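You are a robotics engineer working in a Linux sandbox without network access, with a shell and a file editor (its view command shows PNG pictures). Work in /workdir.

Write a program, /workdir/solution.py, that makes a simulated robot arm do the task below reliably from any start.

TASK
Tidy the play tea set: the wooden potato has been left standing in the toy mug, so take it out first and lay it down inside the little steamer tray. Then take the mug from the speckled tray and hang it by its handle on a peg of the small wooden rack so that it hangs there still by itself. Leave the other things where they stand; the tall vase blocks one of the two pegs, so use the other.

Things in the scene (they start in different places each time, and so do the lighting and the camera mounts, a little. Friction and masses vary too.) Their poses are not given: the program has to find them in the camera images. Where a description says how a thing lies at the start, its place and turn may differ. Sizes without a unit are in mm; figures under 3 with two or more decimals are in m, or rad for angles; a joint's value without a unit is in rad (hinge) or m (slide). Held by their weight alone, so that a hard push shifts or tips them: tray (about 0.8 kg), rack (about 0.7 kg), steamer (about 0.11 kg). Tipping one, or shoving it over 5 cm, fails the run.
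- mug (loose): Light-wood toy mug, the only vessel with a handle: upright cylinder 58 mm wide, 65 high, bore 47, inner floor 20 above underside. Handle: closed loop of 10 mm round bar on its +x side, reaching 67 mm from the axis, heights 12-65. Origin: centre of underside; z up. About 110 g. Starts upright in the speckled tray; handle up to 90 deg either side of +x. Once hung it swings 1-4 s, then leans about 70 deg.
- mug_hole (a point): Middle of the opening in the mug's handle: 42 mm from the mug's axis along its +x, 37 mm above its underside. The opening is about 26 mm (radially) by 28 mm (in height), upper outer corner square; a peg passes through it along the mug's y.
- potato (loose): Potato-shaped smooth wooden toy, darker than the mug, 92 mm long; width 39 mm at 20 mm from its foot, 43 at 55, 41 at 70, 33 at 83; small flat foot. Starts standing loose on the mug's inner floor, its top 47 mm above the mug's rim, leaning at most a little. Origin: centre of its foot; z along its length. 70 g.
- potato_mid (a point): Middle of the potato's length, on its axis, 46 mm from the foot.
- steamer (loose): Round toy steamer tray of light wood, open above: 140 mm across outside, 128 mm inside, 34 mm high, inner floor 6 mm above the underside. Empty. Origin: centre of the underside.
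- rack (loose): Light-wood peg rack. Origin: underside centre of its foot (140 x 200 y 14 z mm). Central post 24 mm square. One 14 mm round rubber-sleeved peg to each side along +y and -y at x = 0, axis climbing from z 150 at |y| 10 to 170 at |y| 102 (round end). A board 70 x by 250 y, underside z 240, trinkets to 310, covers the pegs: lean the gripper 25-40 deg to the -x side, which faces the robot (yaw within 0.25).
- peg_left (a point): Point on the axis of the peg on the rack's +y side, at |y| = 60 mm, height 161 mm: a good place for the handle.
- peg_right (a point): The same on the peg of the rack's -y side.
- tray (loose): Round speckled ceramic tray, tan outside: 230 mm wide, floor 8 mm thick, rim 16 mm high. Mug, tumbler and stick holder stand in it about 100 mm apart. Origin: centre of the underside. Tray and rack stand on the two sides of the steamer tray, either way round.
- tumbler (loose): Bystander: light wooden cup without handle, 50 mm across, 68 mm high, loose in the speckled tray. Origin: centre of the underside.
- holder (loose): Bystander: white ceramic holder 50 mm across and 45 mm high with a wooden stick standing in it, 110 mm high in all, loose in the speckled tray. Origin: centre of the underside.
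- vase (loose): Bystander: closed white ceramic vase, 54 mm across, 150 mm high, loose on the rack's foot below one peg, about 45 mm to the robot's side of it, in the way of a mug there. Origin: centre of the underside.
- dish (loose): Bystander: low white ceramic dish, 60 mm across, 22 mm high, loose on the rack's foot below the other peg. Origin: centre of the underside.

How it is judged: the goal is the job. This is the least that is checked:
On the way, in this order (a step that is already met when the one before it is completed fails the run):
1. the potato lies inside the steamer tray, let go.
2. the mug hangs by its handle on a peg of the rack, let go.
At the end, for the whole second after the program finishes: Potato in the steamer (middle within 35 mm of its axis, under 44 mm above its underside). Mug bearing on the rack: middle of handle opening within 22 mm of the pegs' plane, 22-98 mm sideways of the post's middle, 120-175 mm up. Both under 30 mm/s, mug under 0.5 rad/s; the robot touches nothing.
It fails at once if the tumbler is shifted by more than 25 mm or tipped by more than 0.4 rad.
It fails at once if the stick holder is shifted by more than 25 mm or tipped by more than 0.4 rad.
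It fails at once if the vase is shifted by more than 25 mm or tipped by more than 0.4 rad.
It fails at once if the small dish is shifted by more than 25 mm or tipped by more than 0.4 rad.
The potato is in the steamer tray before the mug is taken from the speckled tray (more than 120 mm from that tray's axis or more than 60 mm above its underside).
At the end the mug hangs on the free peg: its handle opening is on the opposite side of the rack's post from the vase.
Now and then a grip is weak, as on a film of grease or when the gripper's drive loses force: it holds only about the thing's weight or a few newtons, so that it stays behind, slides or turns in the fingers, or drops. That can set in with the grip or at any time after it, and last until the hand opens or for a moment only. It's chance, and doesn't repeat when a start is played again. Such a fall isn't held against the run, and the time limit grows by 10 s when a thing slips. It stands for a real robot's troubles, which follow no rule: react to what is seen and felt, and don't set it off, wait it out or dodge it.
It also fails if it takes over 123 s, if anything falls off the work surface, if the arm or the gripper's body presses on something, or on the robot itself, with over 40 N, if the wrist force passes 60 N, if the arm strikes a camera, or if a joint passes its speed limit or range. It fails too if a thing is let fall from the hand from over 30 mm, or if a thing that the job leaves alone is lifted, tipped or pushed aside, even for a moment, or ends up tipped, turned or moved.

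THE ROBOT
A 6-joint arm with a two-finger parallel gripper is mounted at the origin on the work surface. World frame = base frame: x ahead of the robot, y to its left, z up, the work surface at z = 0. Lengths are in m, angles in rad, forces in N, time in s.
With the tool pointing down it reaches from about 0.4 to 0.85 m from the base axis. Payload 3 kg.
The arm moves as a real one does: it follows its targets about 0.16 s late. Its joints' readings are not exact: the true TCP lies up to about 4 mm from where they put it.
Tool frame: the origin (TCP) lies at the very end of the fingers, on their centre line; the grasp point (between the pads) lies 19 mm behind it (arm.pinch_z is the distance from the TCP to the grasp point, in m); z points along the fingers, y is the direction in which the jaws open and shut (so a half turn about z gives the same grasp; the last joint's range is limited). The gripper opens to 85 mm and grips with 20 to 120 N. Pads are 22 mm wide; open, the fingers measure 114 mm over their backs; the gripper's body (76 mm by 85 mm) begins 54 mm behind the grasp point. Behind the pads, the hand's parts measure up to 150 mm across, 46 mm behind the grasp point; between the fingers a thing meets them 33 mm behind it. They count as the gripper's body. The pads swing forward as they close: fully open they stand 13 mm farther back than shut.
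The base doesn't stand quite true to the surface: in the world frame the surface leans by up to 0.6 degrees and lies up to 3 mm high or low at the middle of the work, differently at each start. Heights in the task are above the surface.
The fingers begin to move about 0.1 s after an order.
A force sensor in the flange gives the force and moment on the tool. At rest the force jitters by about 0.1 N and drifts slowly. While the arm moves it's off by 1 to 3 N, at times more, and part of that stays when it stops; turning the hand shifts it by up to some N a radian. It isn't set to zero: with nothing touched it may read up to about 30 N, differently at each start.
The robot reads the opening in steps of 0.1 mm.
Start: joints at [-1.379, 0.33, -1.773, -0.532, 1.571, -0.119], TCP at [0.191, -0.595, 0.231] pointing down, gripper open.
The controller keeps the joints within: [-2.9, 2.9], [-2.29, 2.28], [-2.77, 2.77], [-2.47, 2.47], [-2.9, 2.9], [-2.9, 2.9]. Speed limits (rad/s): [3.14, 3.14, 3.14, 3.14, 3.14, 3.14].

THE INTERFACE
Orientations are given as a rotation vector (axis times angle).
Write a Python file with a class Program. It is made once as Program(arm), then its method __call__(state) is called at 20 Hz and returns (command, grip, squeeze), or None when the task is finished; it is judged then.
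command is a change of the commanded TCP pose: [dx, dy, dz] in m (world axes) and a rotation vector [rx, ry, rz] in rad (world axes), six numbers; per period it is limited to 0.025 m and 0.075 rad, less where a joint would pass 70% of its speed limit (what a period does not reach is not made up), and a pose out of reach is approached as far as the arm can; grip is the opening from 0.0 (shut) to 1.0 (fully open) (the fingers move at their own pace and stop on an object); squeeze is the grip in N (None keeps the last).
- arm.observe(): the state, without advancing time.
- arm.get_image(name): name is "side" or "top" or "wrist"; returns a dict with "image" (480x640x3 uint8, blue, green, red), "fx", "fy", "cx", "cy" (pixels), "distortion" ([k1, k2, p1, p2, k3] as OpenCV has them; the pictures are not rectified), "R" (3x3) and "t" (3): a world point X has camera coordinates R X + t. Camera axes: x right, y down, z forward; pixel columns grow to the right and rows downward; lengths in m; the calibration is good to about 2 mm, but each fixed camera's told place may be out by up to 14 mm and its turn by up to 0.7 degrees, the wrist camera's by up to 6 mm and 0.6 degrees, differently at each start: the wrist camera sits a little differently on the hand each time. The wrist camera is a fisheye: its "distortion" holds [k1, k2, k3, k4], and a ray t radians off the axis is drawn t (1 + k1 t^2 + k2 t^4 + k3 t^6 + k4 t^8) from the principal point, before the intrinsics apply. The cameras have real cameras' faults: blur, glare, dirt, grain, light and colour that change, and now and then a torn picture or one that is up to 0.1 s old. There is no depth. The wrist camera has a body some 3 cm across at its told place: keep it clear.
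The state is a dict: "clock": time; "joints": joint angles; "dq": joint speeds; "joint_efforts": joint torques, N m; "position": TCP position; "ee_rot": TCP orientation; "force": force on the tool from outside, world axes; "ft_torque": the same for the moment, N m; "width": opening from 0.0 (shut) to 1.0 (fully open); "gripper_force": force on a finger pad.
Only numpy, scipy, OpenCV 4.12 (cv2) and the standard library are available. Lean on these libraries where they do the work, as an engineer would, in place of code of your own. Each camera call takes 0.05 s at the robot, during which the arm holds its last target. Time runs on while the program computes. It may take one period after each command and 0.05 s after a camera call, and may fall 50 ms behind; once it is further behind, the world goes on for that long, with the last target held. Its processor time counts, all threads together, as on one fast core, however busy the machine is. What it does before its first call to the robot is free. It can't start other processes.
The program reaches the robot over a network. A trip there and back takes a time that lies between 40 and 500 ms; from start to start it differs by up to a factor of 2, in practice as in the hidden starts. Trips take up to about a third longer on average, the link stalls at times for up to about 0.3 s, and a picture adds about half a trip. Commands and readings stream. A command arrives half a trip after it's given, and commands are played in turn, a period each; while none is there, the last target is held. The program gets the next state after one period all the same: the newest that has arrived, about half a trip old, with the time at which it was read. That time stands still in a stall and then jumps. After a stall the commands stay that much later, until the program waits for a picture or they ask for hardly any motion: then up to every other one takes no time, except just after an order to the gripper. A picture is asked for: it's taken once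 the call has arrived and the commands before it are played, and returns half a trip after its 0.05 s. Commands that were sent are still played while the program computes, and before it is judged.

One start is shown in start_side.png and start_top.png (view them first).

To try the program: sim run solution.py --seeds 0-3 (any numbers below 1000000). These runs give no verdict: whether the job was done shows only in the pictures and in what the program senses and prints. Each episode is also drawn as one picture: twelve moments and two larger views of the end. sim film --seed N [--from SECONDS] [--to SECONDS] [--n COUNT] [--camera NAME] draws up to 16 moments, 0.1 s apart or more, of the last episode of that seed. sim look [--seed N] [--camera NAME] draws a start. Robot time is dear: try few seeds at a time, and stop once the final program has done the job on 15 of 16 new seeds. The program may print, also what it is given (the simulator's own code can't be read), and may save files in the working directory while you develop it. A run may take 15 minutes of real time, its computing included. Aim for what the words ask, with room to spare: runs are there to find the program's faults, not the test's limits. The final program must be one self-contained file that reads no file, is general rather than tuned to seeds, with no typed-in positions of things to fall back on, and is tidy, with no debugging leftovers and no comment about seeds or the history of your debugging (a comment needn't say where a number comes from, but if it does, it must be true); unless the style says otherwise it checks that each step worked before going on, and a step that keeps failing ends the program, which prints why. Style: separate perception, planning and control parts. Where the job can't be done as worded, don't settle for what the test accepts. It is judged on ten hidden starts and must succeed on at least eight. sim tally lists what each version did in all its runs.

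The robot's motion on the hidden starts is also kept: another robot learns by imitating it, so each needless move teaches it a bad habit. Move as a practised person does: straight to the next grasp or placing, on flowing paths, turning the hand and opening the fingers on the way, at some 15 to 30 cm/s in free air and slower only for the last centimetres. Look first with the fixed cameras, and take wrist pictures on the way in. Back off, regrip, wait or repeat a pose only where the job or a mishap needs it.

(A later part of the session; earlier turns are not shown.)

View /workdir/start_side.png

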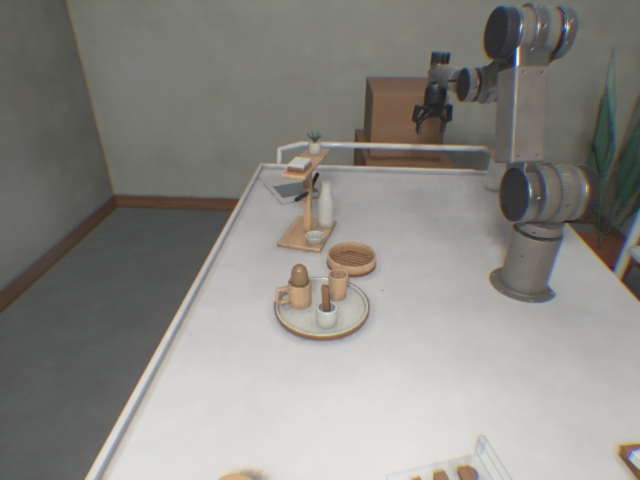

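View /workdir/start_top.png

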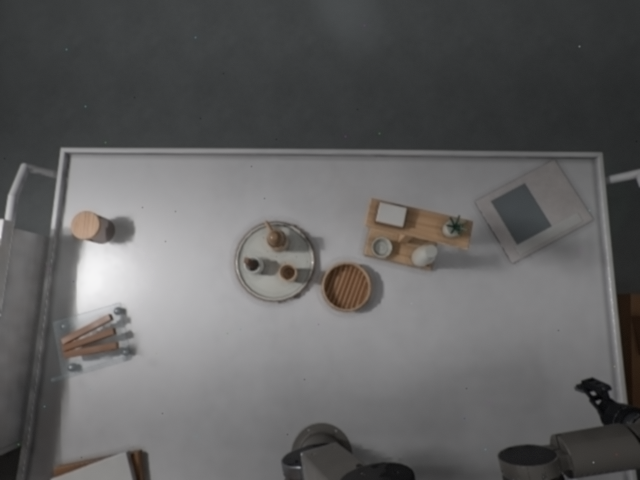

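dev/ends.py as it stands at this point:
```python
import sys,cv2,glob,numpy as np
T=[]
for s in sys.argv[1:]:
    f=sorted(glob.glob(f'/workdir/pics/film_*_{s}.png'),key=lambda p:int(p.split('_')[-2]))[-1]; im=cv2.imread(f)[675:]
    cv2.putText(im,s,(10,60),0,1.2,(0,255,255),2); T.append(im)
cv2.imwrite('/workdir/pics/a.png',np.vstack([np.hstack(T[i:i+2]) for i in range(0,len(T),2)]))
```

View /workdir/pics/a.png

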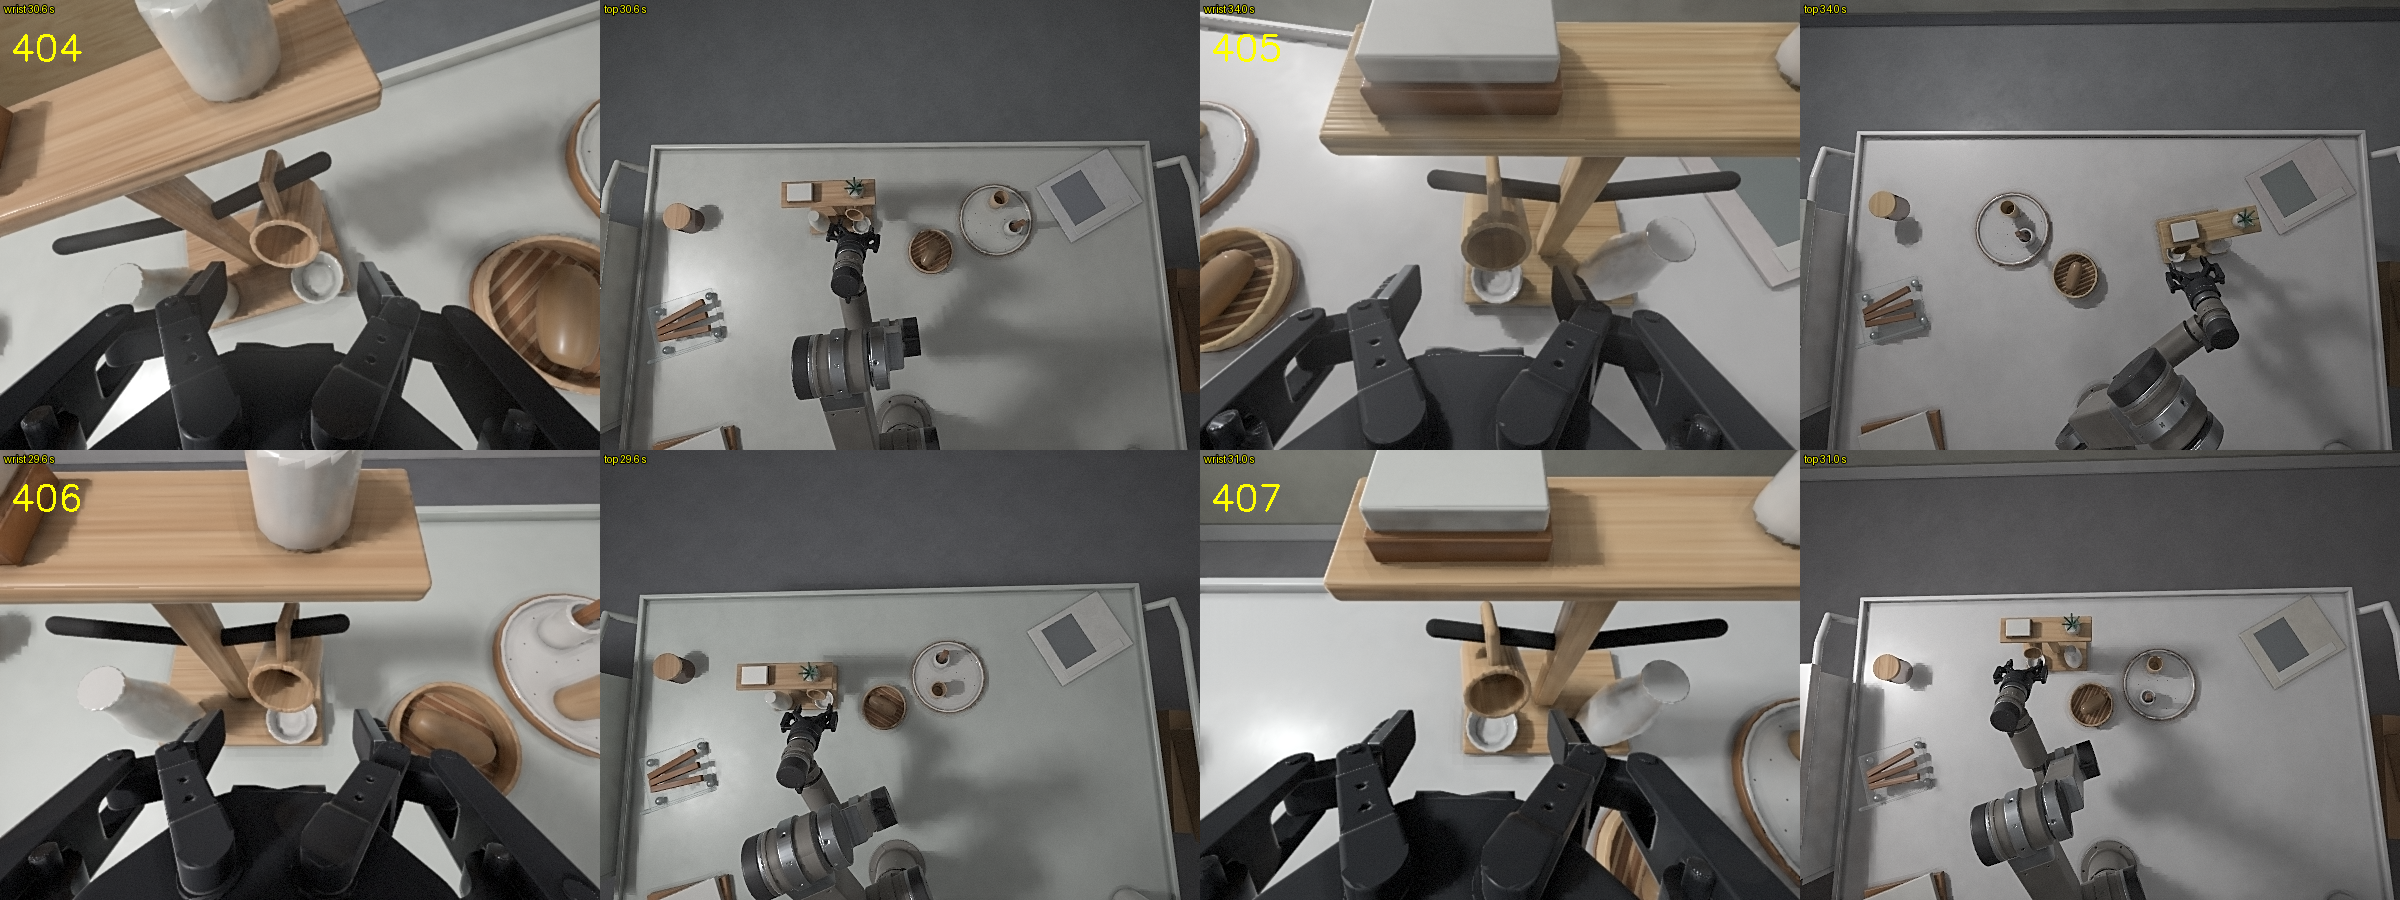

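```bash
cd /workdir; export OMP_NUM_THREADS=1 OPENBLAS_NUM_THREADS=1; sim run solution.py --seeds 408-411 2>&1 | tail -40; sim tally | tail -1; python3 dev/ends.py 408 409 410 411
```

```text
seed 408: ran (31.28 s, 2.35 s of it while the program computed)
  peaks (forces smoothed over 0.04 s; joint_speed as a share of its limit): {'wrist_N': 11.13, 'joint_speed': 0.53}
  printed:
    Done: the potato lies in the steamer and the mug hangs on the free peg.
seed 409: ran (32.42 s, 2.21 s of it while the program computed)
  peaks (forces smoothed over 0.04 s; joint_speed as a share of its limit): {'wrist_N': 8.78, 'joint_speed': 0.54}
  printed:
    Done: the potato lies in the steamer and the mug hangs on the free peg.
seed 410: ran (31.1 s, 2.06 s of it while the program computed)
  peaks (forces smoothed over 0.04 s; joint_speed as a share of its limit): {'wrist_N': 9.68, 'joint_speed': 0.55}
  printed:
    Done: the potato lies in the steamer and the mug hangs on the free peg.
seed 411: ran (37.84 s, 2.48 s of it while the program computed)
  peaks (forces smoothed over 0.04 s; joint_speed as a share of its limit): {'wrist_N': 9.06, 'joint_speed': 0.52}
  printed:
    Trouble with the mug: it slipped out of the fingers.
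    Done: the potato lies in the steamer and the mug hangs on the free peg.
seed 408 drawn, picture: /workdir/pics/film_88_408.png
seed 409 drawn, picture: /workdir/pics/film_88_409.png
seed 410 drawn, picture: /workdir/pics/film_88_410.png
seed 411 drawn, picture: /workdir/pics/film_88_411.png
4 run
version 26, solution.py as it stands: 12 runs, on seeds 400-411; peak wrist force 11 N, highest fall 4 mm, largest shift of a thing to be left alone 0 mm
```

View /workdir/pics/a.png

View /workdir/pics/film_88_411.png

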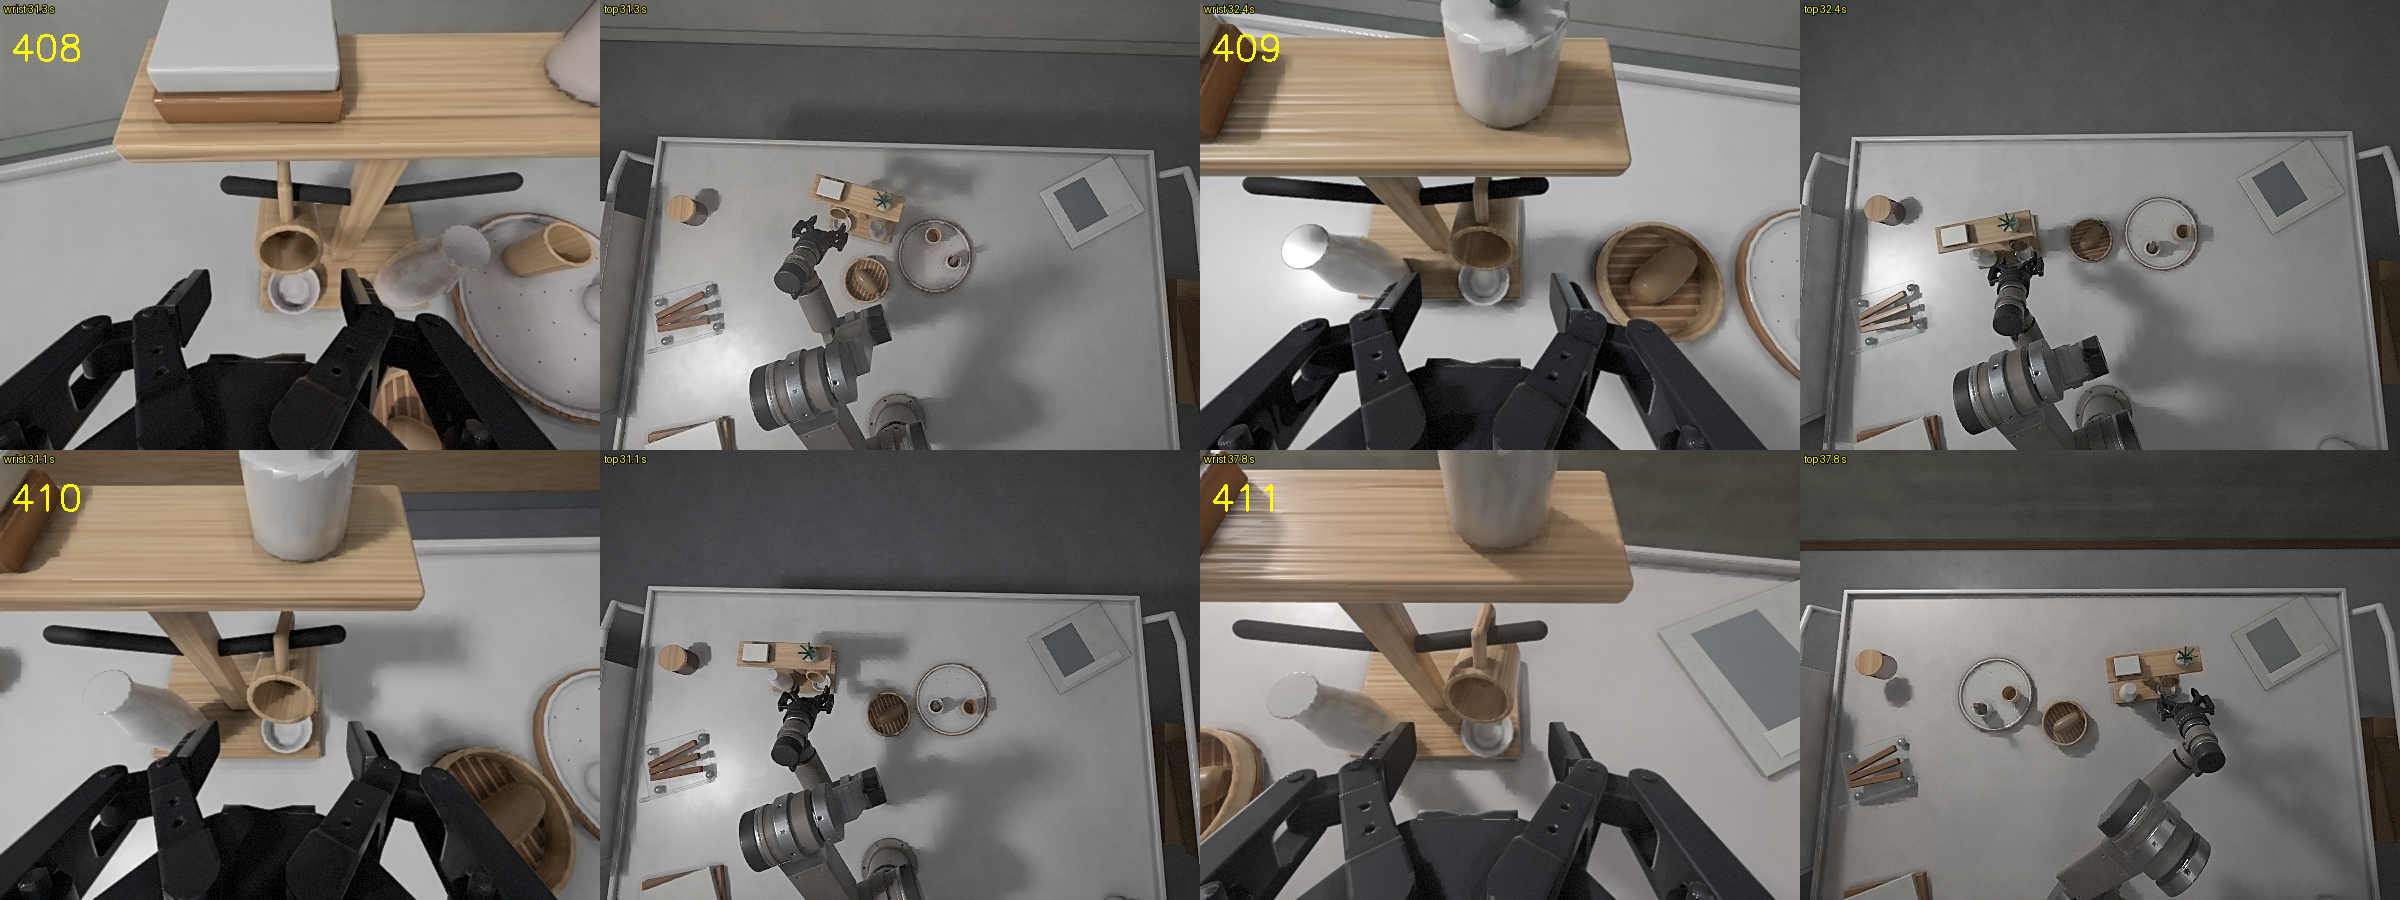

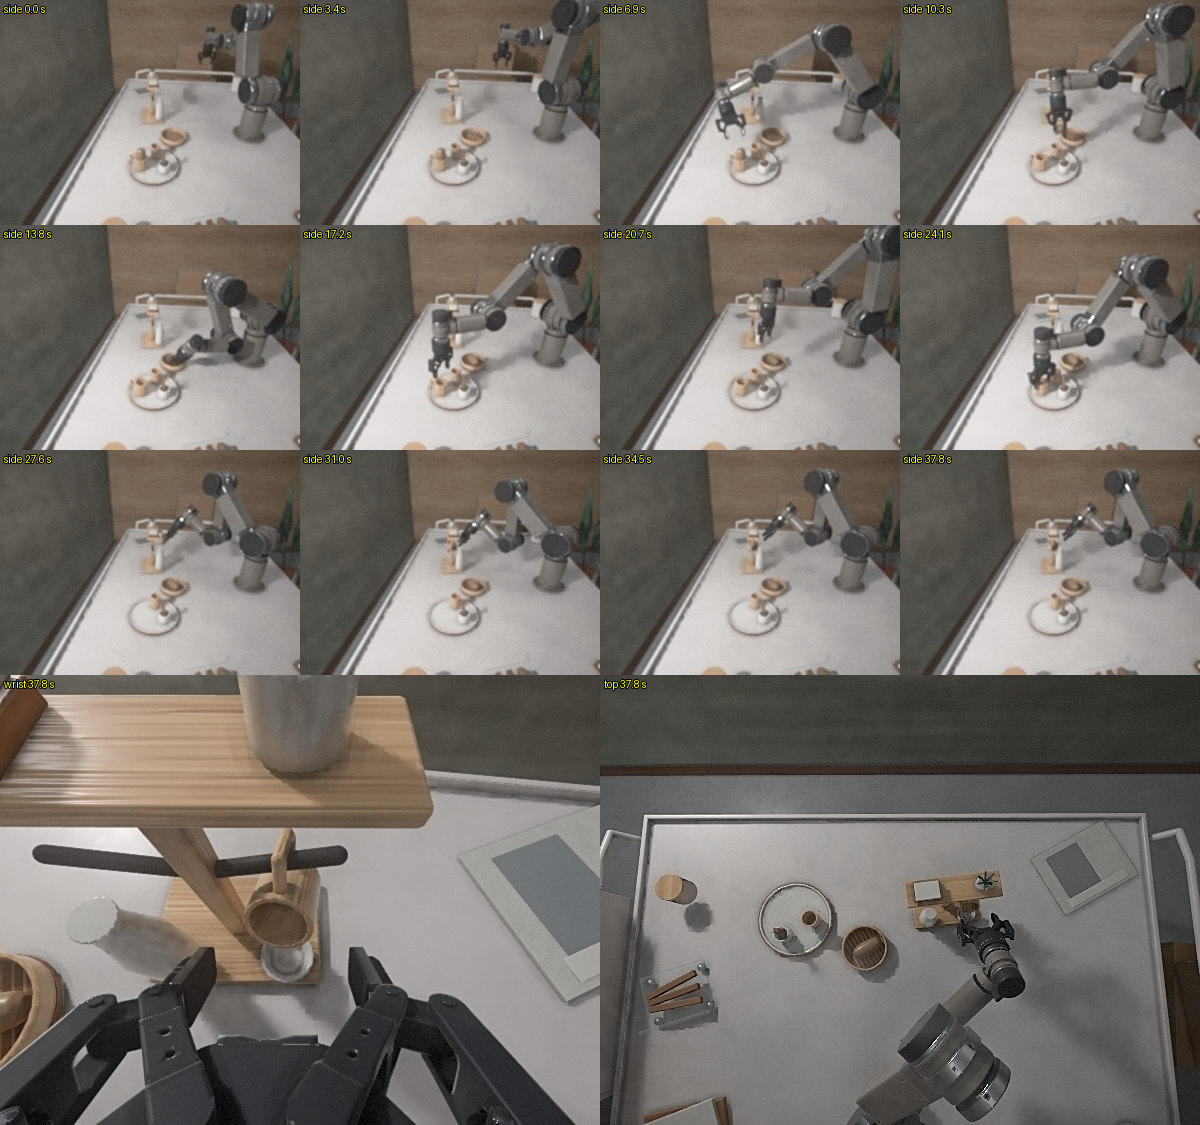

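```bash
cd /workdir; export OMP_NUM_THREADS=1 OPENBLAS_NUM_THREADS=1; sim run solution.py --seeds 412-415 2>&1 | tail -40; sim tally | tail -1; python3 dev/ends.py 412 413 414 415
```

```text
seed 412: ran (32.63 s, 2.63 s of it while the program computed)
  peaks (forces smoothed over 0.04 s; joint_speed as a share of its limit): {'wrist_N': 10.11, 'joint_speed': 0.57}
  printed:
    Done: the potato lies in the steamer and the mug hangs on the free peg.
seed 413: ran (30.61 s, 1.81 s of it while the program computed)
  peaks (forces smoothed over 0.04 s; joint_speed as a share of its limit): {'wrist_N': 9.07, 'joint_speed': 0.54}
  printed:
    Done: the potato lies in the steamer and the mug hangs on the free peg.
seed 414: ran (38.97 s, 2.98 s of it while the program computed)
  peaks (forces smoothed over 0.04 s; joint_speed as a share of its limit): {'wrist_N': 16.11, 'joint_speed': 0.54}
  printed:
    Trouble with the mug: its handle is not seen on the peg.
    Done: the potato lies in the steamer and the mug hangs on the free peg.
seed 415: ran (38.9 s, 2.79 s of it while the program computed)
  peaks (forces smoothed over 0.04 s; joint_speed as a share of its limit): {'wrist_N': 9.34, 'joint_speed': 0.52}
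  printed:
    Trouble with the mug: it slipped out of the fingers.
    Trouble with the mug: it has slid in the fingers.
    Done: the potato lies in the steamer and the mug hangs on the free peg.
seed 412 drawn, picture: /workdir/pics/film_92_412.png
seed 413 drawn, picture: /workdir/pics/film_92_413.png
seed 414 drawn, picture: /workdir/pics/film_92_414.png
seed 415 drawn, picture: /workdir/pics/film_92_415.png
4 run
version 26, solution.py as it stands: 16 runs, on seeds 400-415; peak wrist force 16 N, highest fall 4 mm, largest shift of a thing to be left alone 0 mm
```

View /workdir/pics/a.png

```bash
cd /workdir; sim film --seed 414 --from 20 --to 35 --n 16 --camera wrist
```

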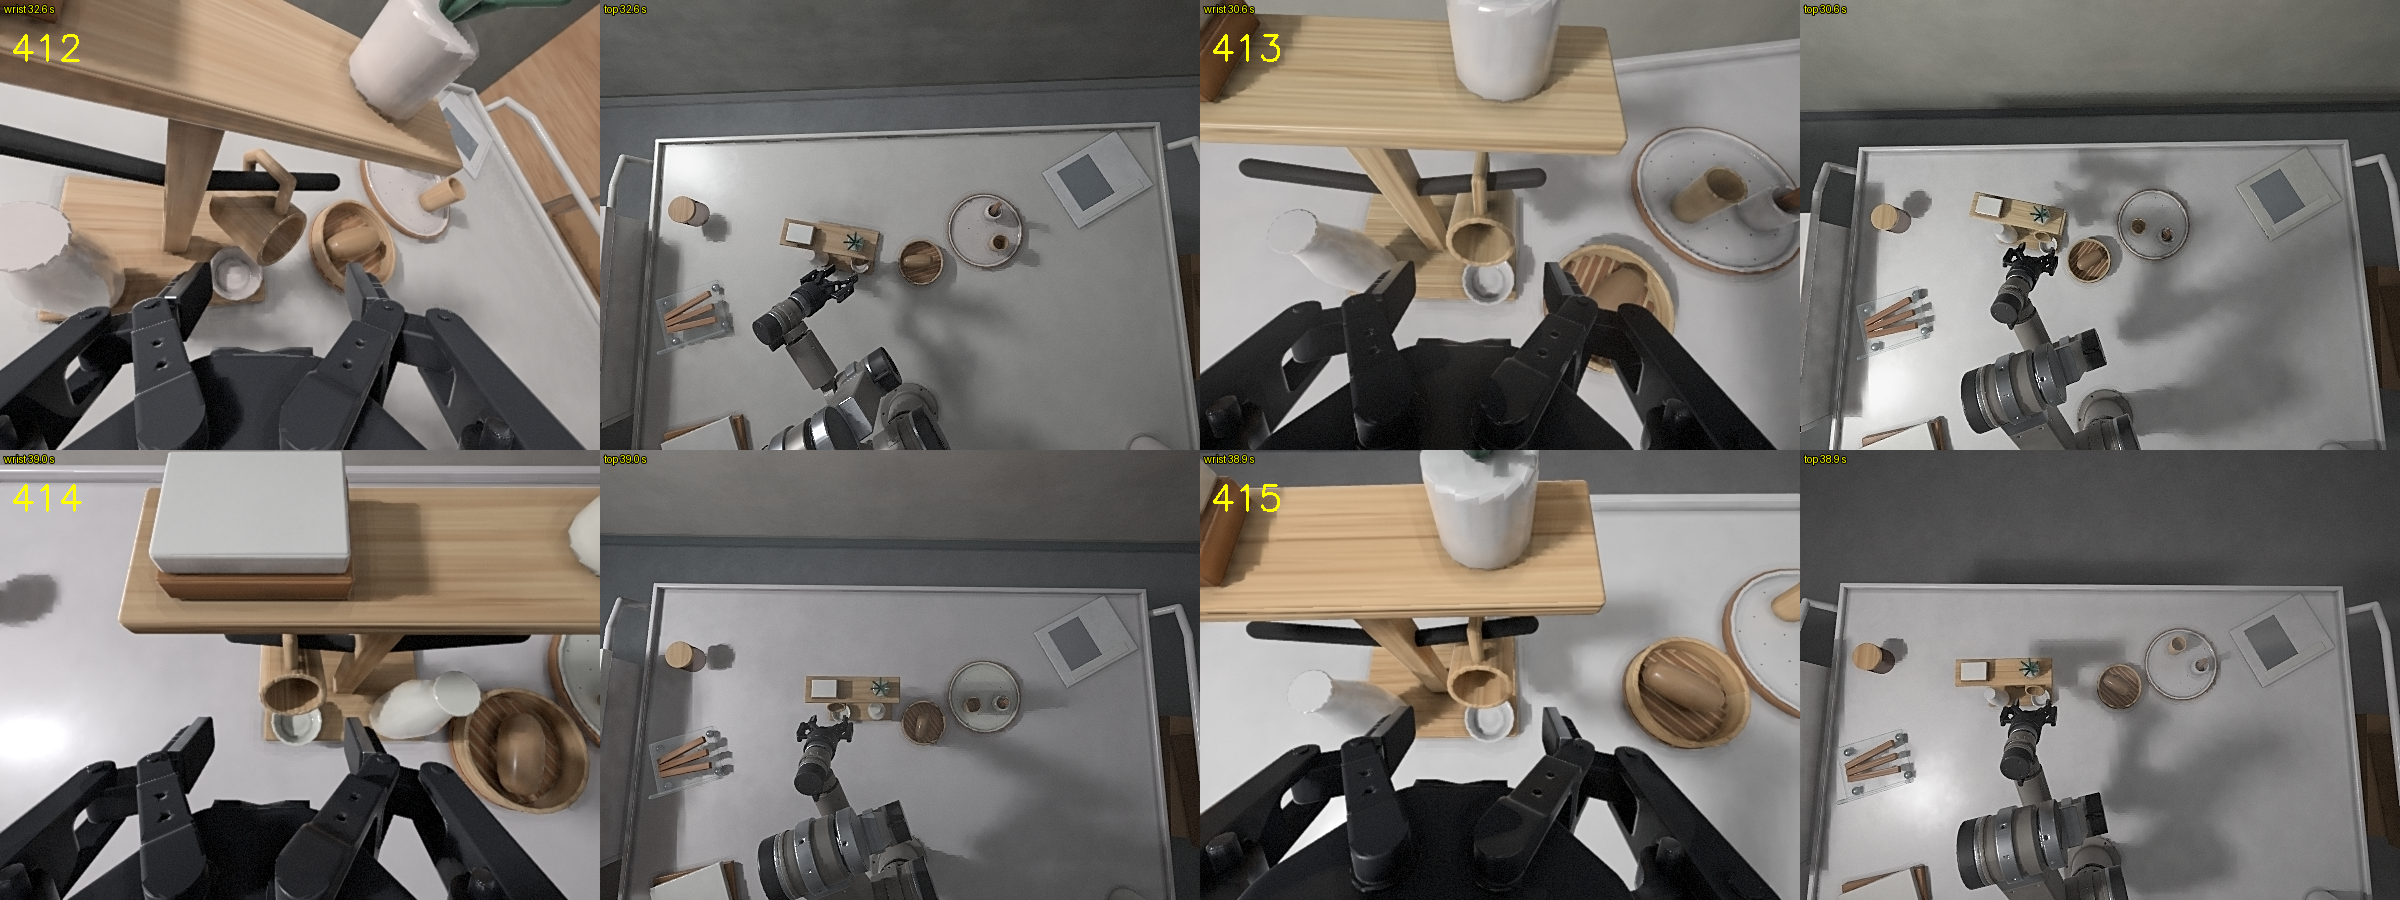

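```text
picture: /workdir/pics/part_6_414.png
```

View /workdir/pics/part_6_414.png

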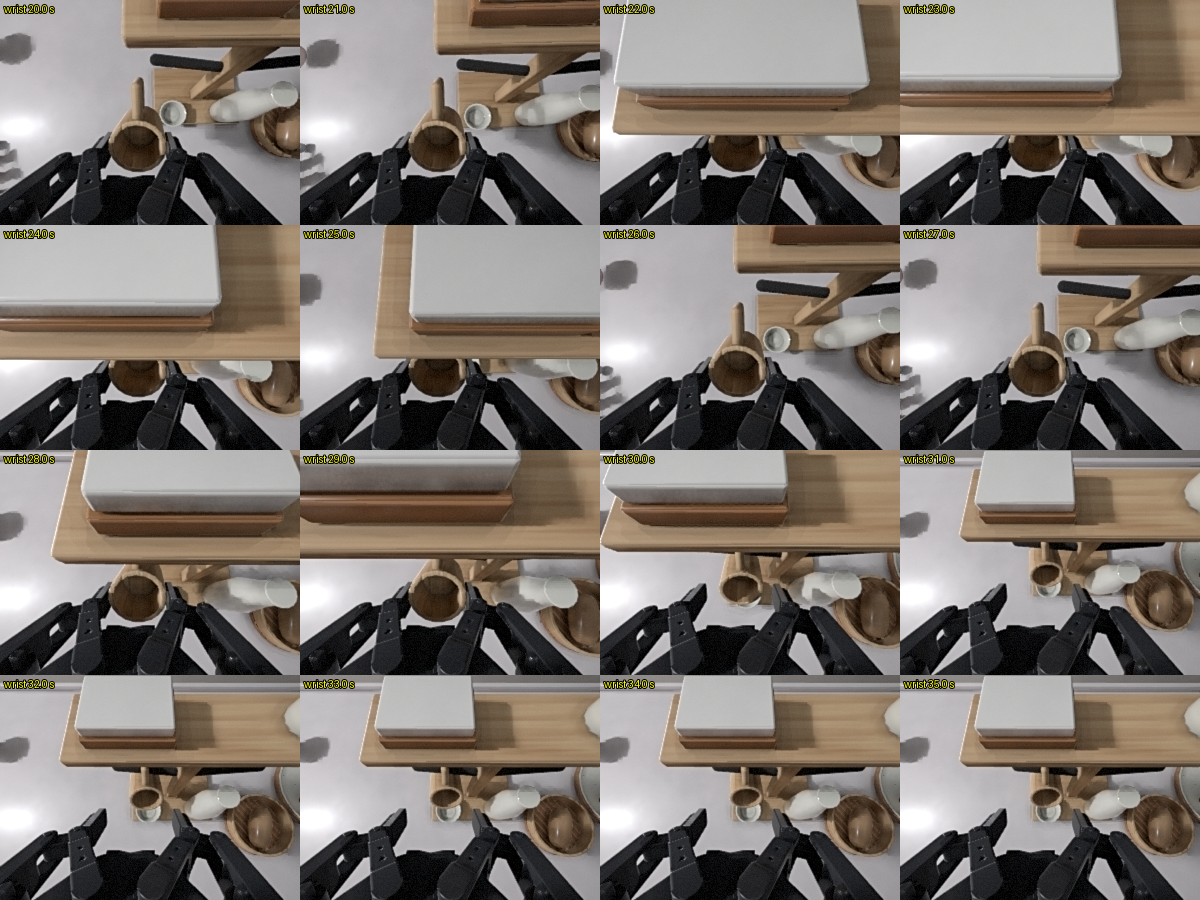

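```bash
cd /workdir; sim film --seed 414 --from 21 --to 30 --n 16 --camera side; sim film --seed 414 --from 21.6 --to 25.2 --n 16 --camera wrist;  sim film --seed 415 --from 15 --to 30 --n 16 --camera side
```

```text
picture: /workdir/pics/part_7_414.png
picture: /workdir/pics/part_8_414.png
picture: /workdir/pics/part_9_415.png
```

View /workdir/pics/part_7_414.png

View /workdir/pics/part_8_414.png

View /workdir/pics/part_9_415.png

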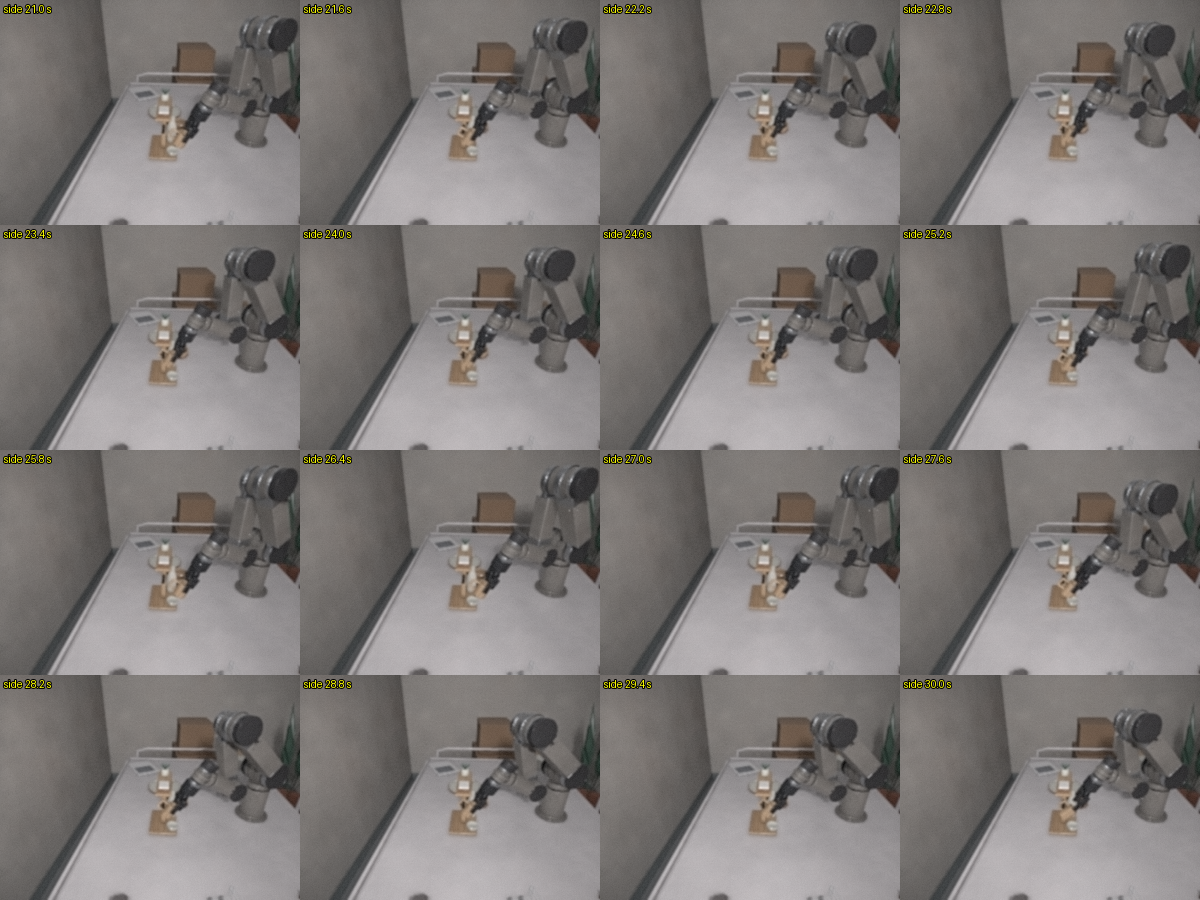

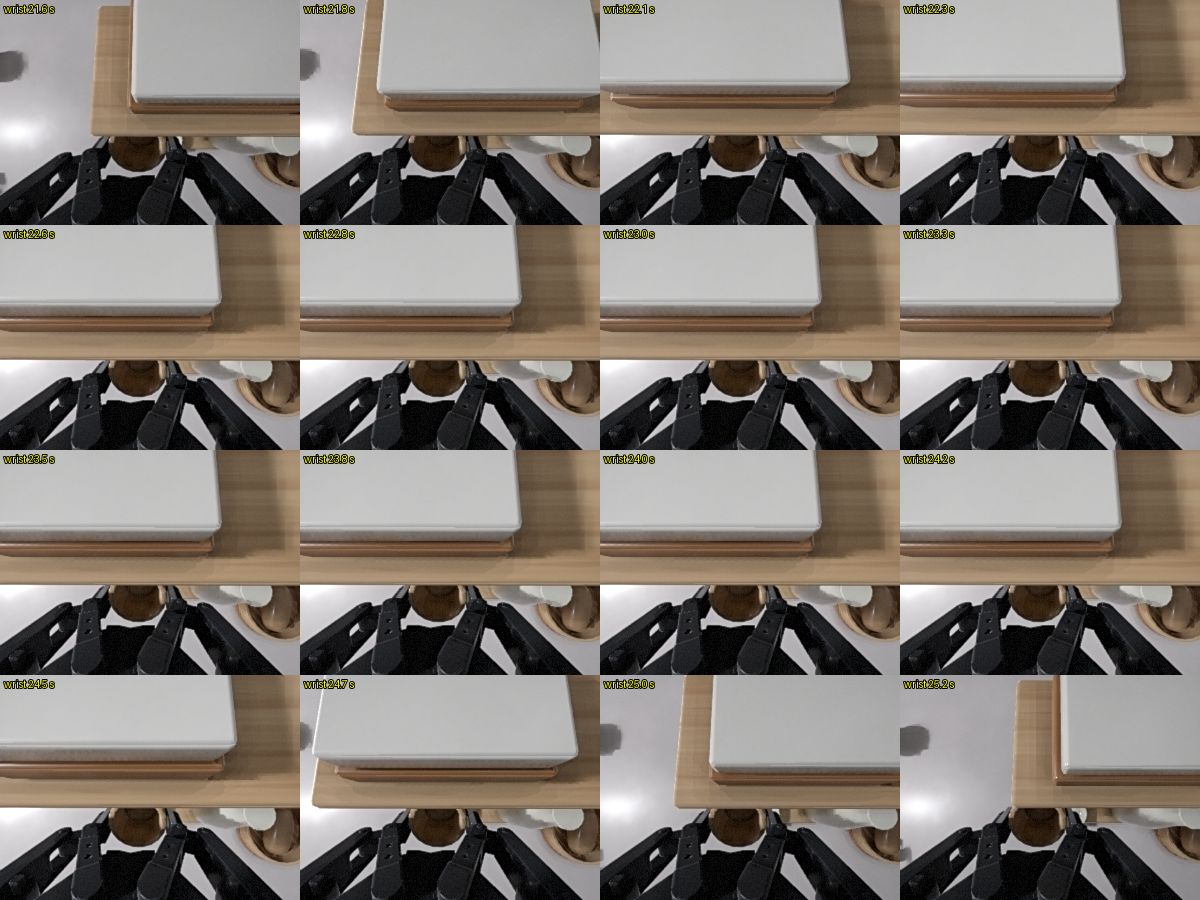

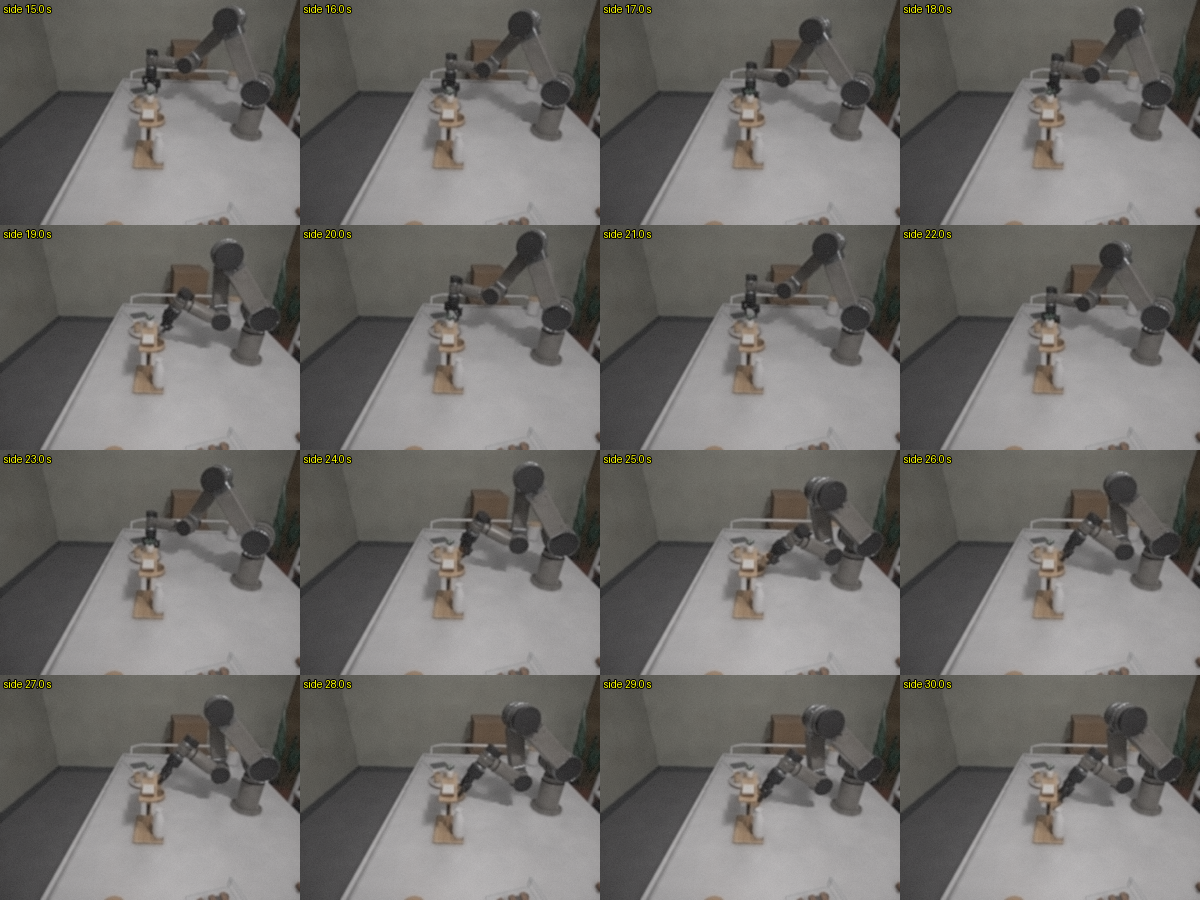

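```bash
cd /workdir/dev; cat mc.py | head -80; cd ..; md5sum solution.py; grep -n "print(\|open(\|seed" solution.py; python3 - <<'E'
import ast,re
src=open('/workdir/solution.py').read()
t=ast.parse(src)
names=set()
for n in ast.walk(t):
    if isinstance(n,(ast.FunctionDef,ast.ClassDef)): names.add(n.name)
    if isinstance(n,ast.Name) and isinstance(n.ctx,ast.Store): names.add(n.id)
    if isinstance(n,ast.Attribute) and isinstance(n.ctx,ast.Store): names.add(n.attr)
    if isinstance(n,ast.alias): names.add(n.asname or n.name)
print([n for n in names if len(re.findall(r'\b'+re.escape(n)+r'\b',src))<2])
E
```

```text
from show import *
import time
from multiprocessing import Pool
def make(seed):
    r=np.random.default_rng(seed); sc=Scene.__new__(Scene); sg=r.choice([-1,1])
    while True:
        st=np.array([r.uniform(.39,.68),r.uniform(-.12,.12),0]); tr=np.array([r.uniform(.44,.72),st[1]+sg*r.uniform(.17,.25),0]); rk=make_pose([r.uniform(.44,.72) if seed%2 else r.uniform(.44,.54),st[1]-sg*r.uniform(.12,.36),0],r.uniform(-.25,.25)*UP)
        d=np.abs(transform(np.linalg.inv(rk),st))[:2]-[.07,.1]
        if np.linalg.norm(np.maximum(d,0))>.08 and .05<abs(rk[1,3])<.35 and .46<np.hypot(*rk[:2,3])<.75 and abs(tr[1])<.35 and .2<np.linalg.norm(tr-st)<.28 and np.hypot(*tr[:2])<.75: break
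    a=r.uniform(0,6.3); h=r.choice([-1,1]); it=[tr+[.058*np.cos(a+h*k*2.094)+r.normal(0,.003),.058*np.sin(a+h*k*2.094)+r.normal(0,.003),.008] for k in range(3)]
    while True:
        mug=make_pose(it[0],r.uniform(-1.57,1.57)*UP)
        if min(np.linalg.norm(transform(mug,[.062,0,0])-p) for p in it[1:])>.04: break
    sc.poses=dict(steamer=make_pose(st),tray=make_pose(tr),rack=rk,mug=mug,potato=mug@POTATO_IN_MUG,tumbler=make_pose(it[1]),holder=make_pose(it[2]),table=np.eye(4))
    sc.free_side=r.choice([-1,1]); sc.lost=None; sc.known=set()
    return sc,Planner(sc,np.array([.071,.009,-.1404]))
def one(seed):
    sc,P=make(seed); now=np.array([.191,-.595,.231,0,0,-1.26]); R=[]; Z=NO_STEP; stage=[]
    def go(n,a,b,l,ar,gap,ld=None,ig=(),room=ROOM,**k):
        stage.append(n); t=time.time(); r=P.route(a,b,l,ar,gap,ld,ig,room); t=time.time()-t; tr=timed(r,**k)
        far=np.minimum(np.linalg.norm(r[:,:3]-a[:3],axis=1),np.linalg.norm(r[:,:3]-b[:3],axis=1))>.06
        c=P.clearance(r,gap,ld,ig); R.append((n,tr,len(tr)*.05,c[far].min() if far.any() else c.min(),t,np.abs(np.diff(solve_arm(tr)[0],axis=0)).max()*20)); return b
    try:
        stage.append('choose'); g,p=(lambda n:P.choose_potato_moves(n)[::2])(now); held=np.linalg.inv(stance_pose(g))@sc['potato']
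        h=go('hover',now,shifted(g,POTATO_HOVER*backward(g)),Z,Z,.068,room=.045); go('in',h,g,Z,.03*backward(g),.068,None,('potato',),.012,arriving=(.015,.08))
        h=go('carry',g,shifted(p,PLACE_HOVER*UP),.055*UP,Z,.043,('potato',held),leaving=(.03,.12)); go('down',h,p,Z,.03*UP,.043,('potato',held),(),.008,arriving=(.015,.06)); sc['potato']=stance_pose(p)@held
        stage.append('twist'); tw=P.choose_twist(); m=P.mug_grasp(tw); hm=np.linalg.inv(stance_pose(m))@sc['mug']; _,merit,lean=P.choose_attitude(hm)
        h=go('tomug',p,shifted(m,MUG_HOVER*UP),.035*UP,Z,.076,None,('potato',)); go('min',h,m,Z,.04*UP,.076,None,('mug',),.01,arriving=(.015,.08))
        look=P.choose_peg_look(hm,m); go('torack',m,look,.02*UP,Z,.058,('mug',hm)); e,f=(P.on_peg(hm,lean,d) for d in (STAND_OFF,HANG_AT)); go('thread',look,f,Z,(e-f)[:3],.058,('mug',hm),(),.012,arriving=(.055,.07))
        return seed,None,R,dict(lean=np.degrees(lean[0]),askew=lean[1:].any(),behind=lean[2]>2,look=P.clearance(look,.058,("mug",hm))[0]*1e3,rack=sc["rack"][:2,3].round(2),merit=merit*1e3,tw=tw,above=held[2,2]*held[0,2]>0,outer=sc.free_side*sc['rack'][1,3]>0)
    except Failure as e: return seed,stage[-1]+': '+str(e),R,None
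def plot(seed):
    sc,_=make(seed); _,err,R,info=one(seed); im=np.full((560,640,3),255,np.uint8); top=lambda p:np.int32(np.stack([320-p[...,1]*520,400-(p[...,0]-.1)*520],-1)); side=lambda p:np.int32(np.stack([320-p[...,1]*520,555-p[...,2]*520],-1)); a=np.linspace(0,6.3,30)
    for name,pose,kind,*rg in obstacles(sc)[2:-2]:
        pts=np.c_[rg[0][1]*np.cos(a),rg[0][1]*np.sin(a),a*0+rg[1][1]] if kind=='tube' else np.array([(rg[0][i],rg[1][j],rg[2][1]) for i,j in ((0,0),(0,1),(1,1),(1,0))])
        for f in (top,side): cv2.polylines(im,[f(transform(pose,pts*MM))],True,(170,170,170))
    for k,r in enumerate(R):
        for f in (top,side):
            for q in f(r[1]): cv2.circle(im,q,1,[(0,0,255),(0,150,0),(255,0,0),(0,0,0)][k//2],-1)
    cv2.putText(im,f"{seed} "+' '.join(f"{r[2]:.1f}" for r in R),(5,20),0,.6,(0,0,0)); return im
if __name__=='__main__':
    with Pool(4) as p: O=p.map(one,range(int(sys.argv[1])))
    for o in O:
        if o[1]: print(o[:2])
    G=[o for o in O if not o[1]]
    for k in range(8): 
        A=np.array([[o[2][k][2],o[2][k][3]*1e3,o[2][k][1][:,2].max()*1e3,o[2][k][4],o[2][k][5]] for o in G]); print(G[0][2][k][0].ljust(7),*[f"{n} {np.percentile(A[:,j],[0,5,50,95,100])}" for j,n in enumerate(['T','clear','zmax','cpu'])],'qd',A[:,4].max().round(2),'worst',G[np.argmin(A[:,1])][0])
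    for n in ('lean','merit'): print(n,np.percentile([o[3][n] for o in G],[0,2,5,20,50]))
    print('behind',np.mean([o[3]['behind'] for o in G]),'T',np.percentile([o[2][6][2] for o in G if o[3]['behind']],[0,50,90,100]),'look',np.percentile([o[3]['look'] for o in G],[0,2,10]))
    print('askew',np.mean([o[3]['askew'] for o in G]),'tight',[(o[0],o[3]['rack'].tolist(),round(o[3]['merit'],1),o[3]['tw'],round(o[3]['lean'])) for o in G if o[3]['merit']<7])
    print('twist',np.mean([o[3]['tw']!=0 for o in G]),'above',np.mean([o[3]['above'] for o in G]))
    G=[o for o in G if o[3]['behind']]; grid([plot(s) for s in [o[0] for o in G if o[3]['outer']][:5]+[o[0] for o in G if not o[3]['outer']][:4]],3,'a.png')
1a61cd4d4b0857ffa1bc9666004a16f6  solution.py
1543:        print("Done: the potato lies in the steamer and the mug hangs on the free peg.")
1553:                print(f"Trouble with the {name}: {mishap}.")
1811:            print(f"Stopped: {reason}.")
['Program', '__setitem__', '__call__', '__getitem__']
```

```bash
cd /workdir/dev; export OMP_NUM_THREADS=1 OPENBLAS_NUM_THREADS=1; cat > hidden.py <<'E'
from mc import *
def f(seed):
    sc,P=make(seed)
    try: tw=P.choose_twist()
    except Failure: return None
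    m=P.mug_grasp(tw); hm=np.linalg.inv(stance_pose(m))@sc['mug']; _,room,att=P.choose_attitude(hm)
    hand=stance_pose(P.on_peg(hm,att,HANG_AT)); eye=transform(hand,P.camera)
    rim=transform(hand@hm,ring(29,65)*MM)
    return np.degrees(att[0]),hidden_by([(BOARD,sc['rack'])],eye,rim).mean(),room,seed%2,att[1],sc['rack'][0,3]
with Pool(4) as p: A=np.array([o for o in p.map(f,range(600)) if o])
for k,n in ((1,'whole range'),(0,'close racks')):
    B=A[A[:,3]==k]; print(n,len(B),'rim hidden >30%',(B[:,1]>.3).mean().round(3),'>45%',(B[:,1]>.45).mean().round(3),'lean<29',(B[:,0]<29).mean().round(3))
for l in np.unique(A[:,0].round(1)):
    B=A[A[:,0].round(1)==l]; print(l,len(B),B[:,1].mean().round(2),(B[:,2].mean()*1e3).round(1),B[:,5].mean().round(2))
E
python3 hidden.py
```

```text
whole range 300 rim hidden >30% 0.003 >45% 0.0 lean<29 0.003
close racks 300 rim hidden >30% 0.003 >45% 0.0 lean<29 0.003
25.0 2 0.34 5.4 0.48
32.5 2 0.0 12.9 0.54
34.0 26 0.0 11.6 0.51
35.0 3 0.0 12.9 0.5
35.5 31 0.0 16.3 0.53
37.0 67 0.0 15.8 0.51
38.5 31 0.0 20.2 0.55
40.0 438 0.0 20.9 0.53
```

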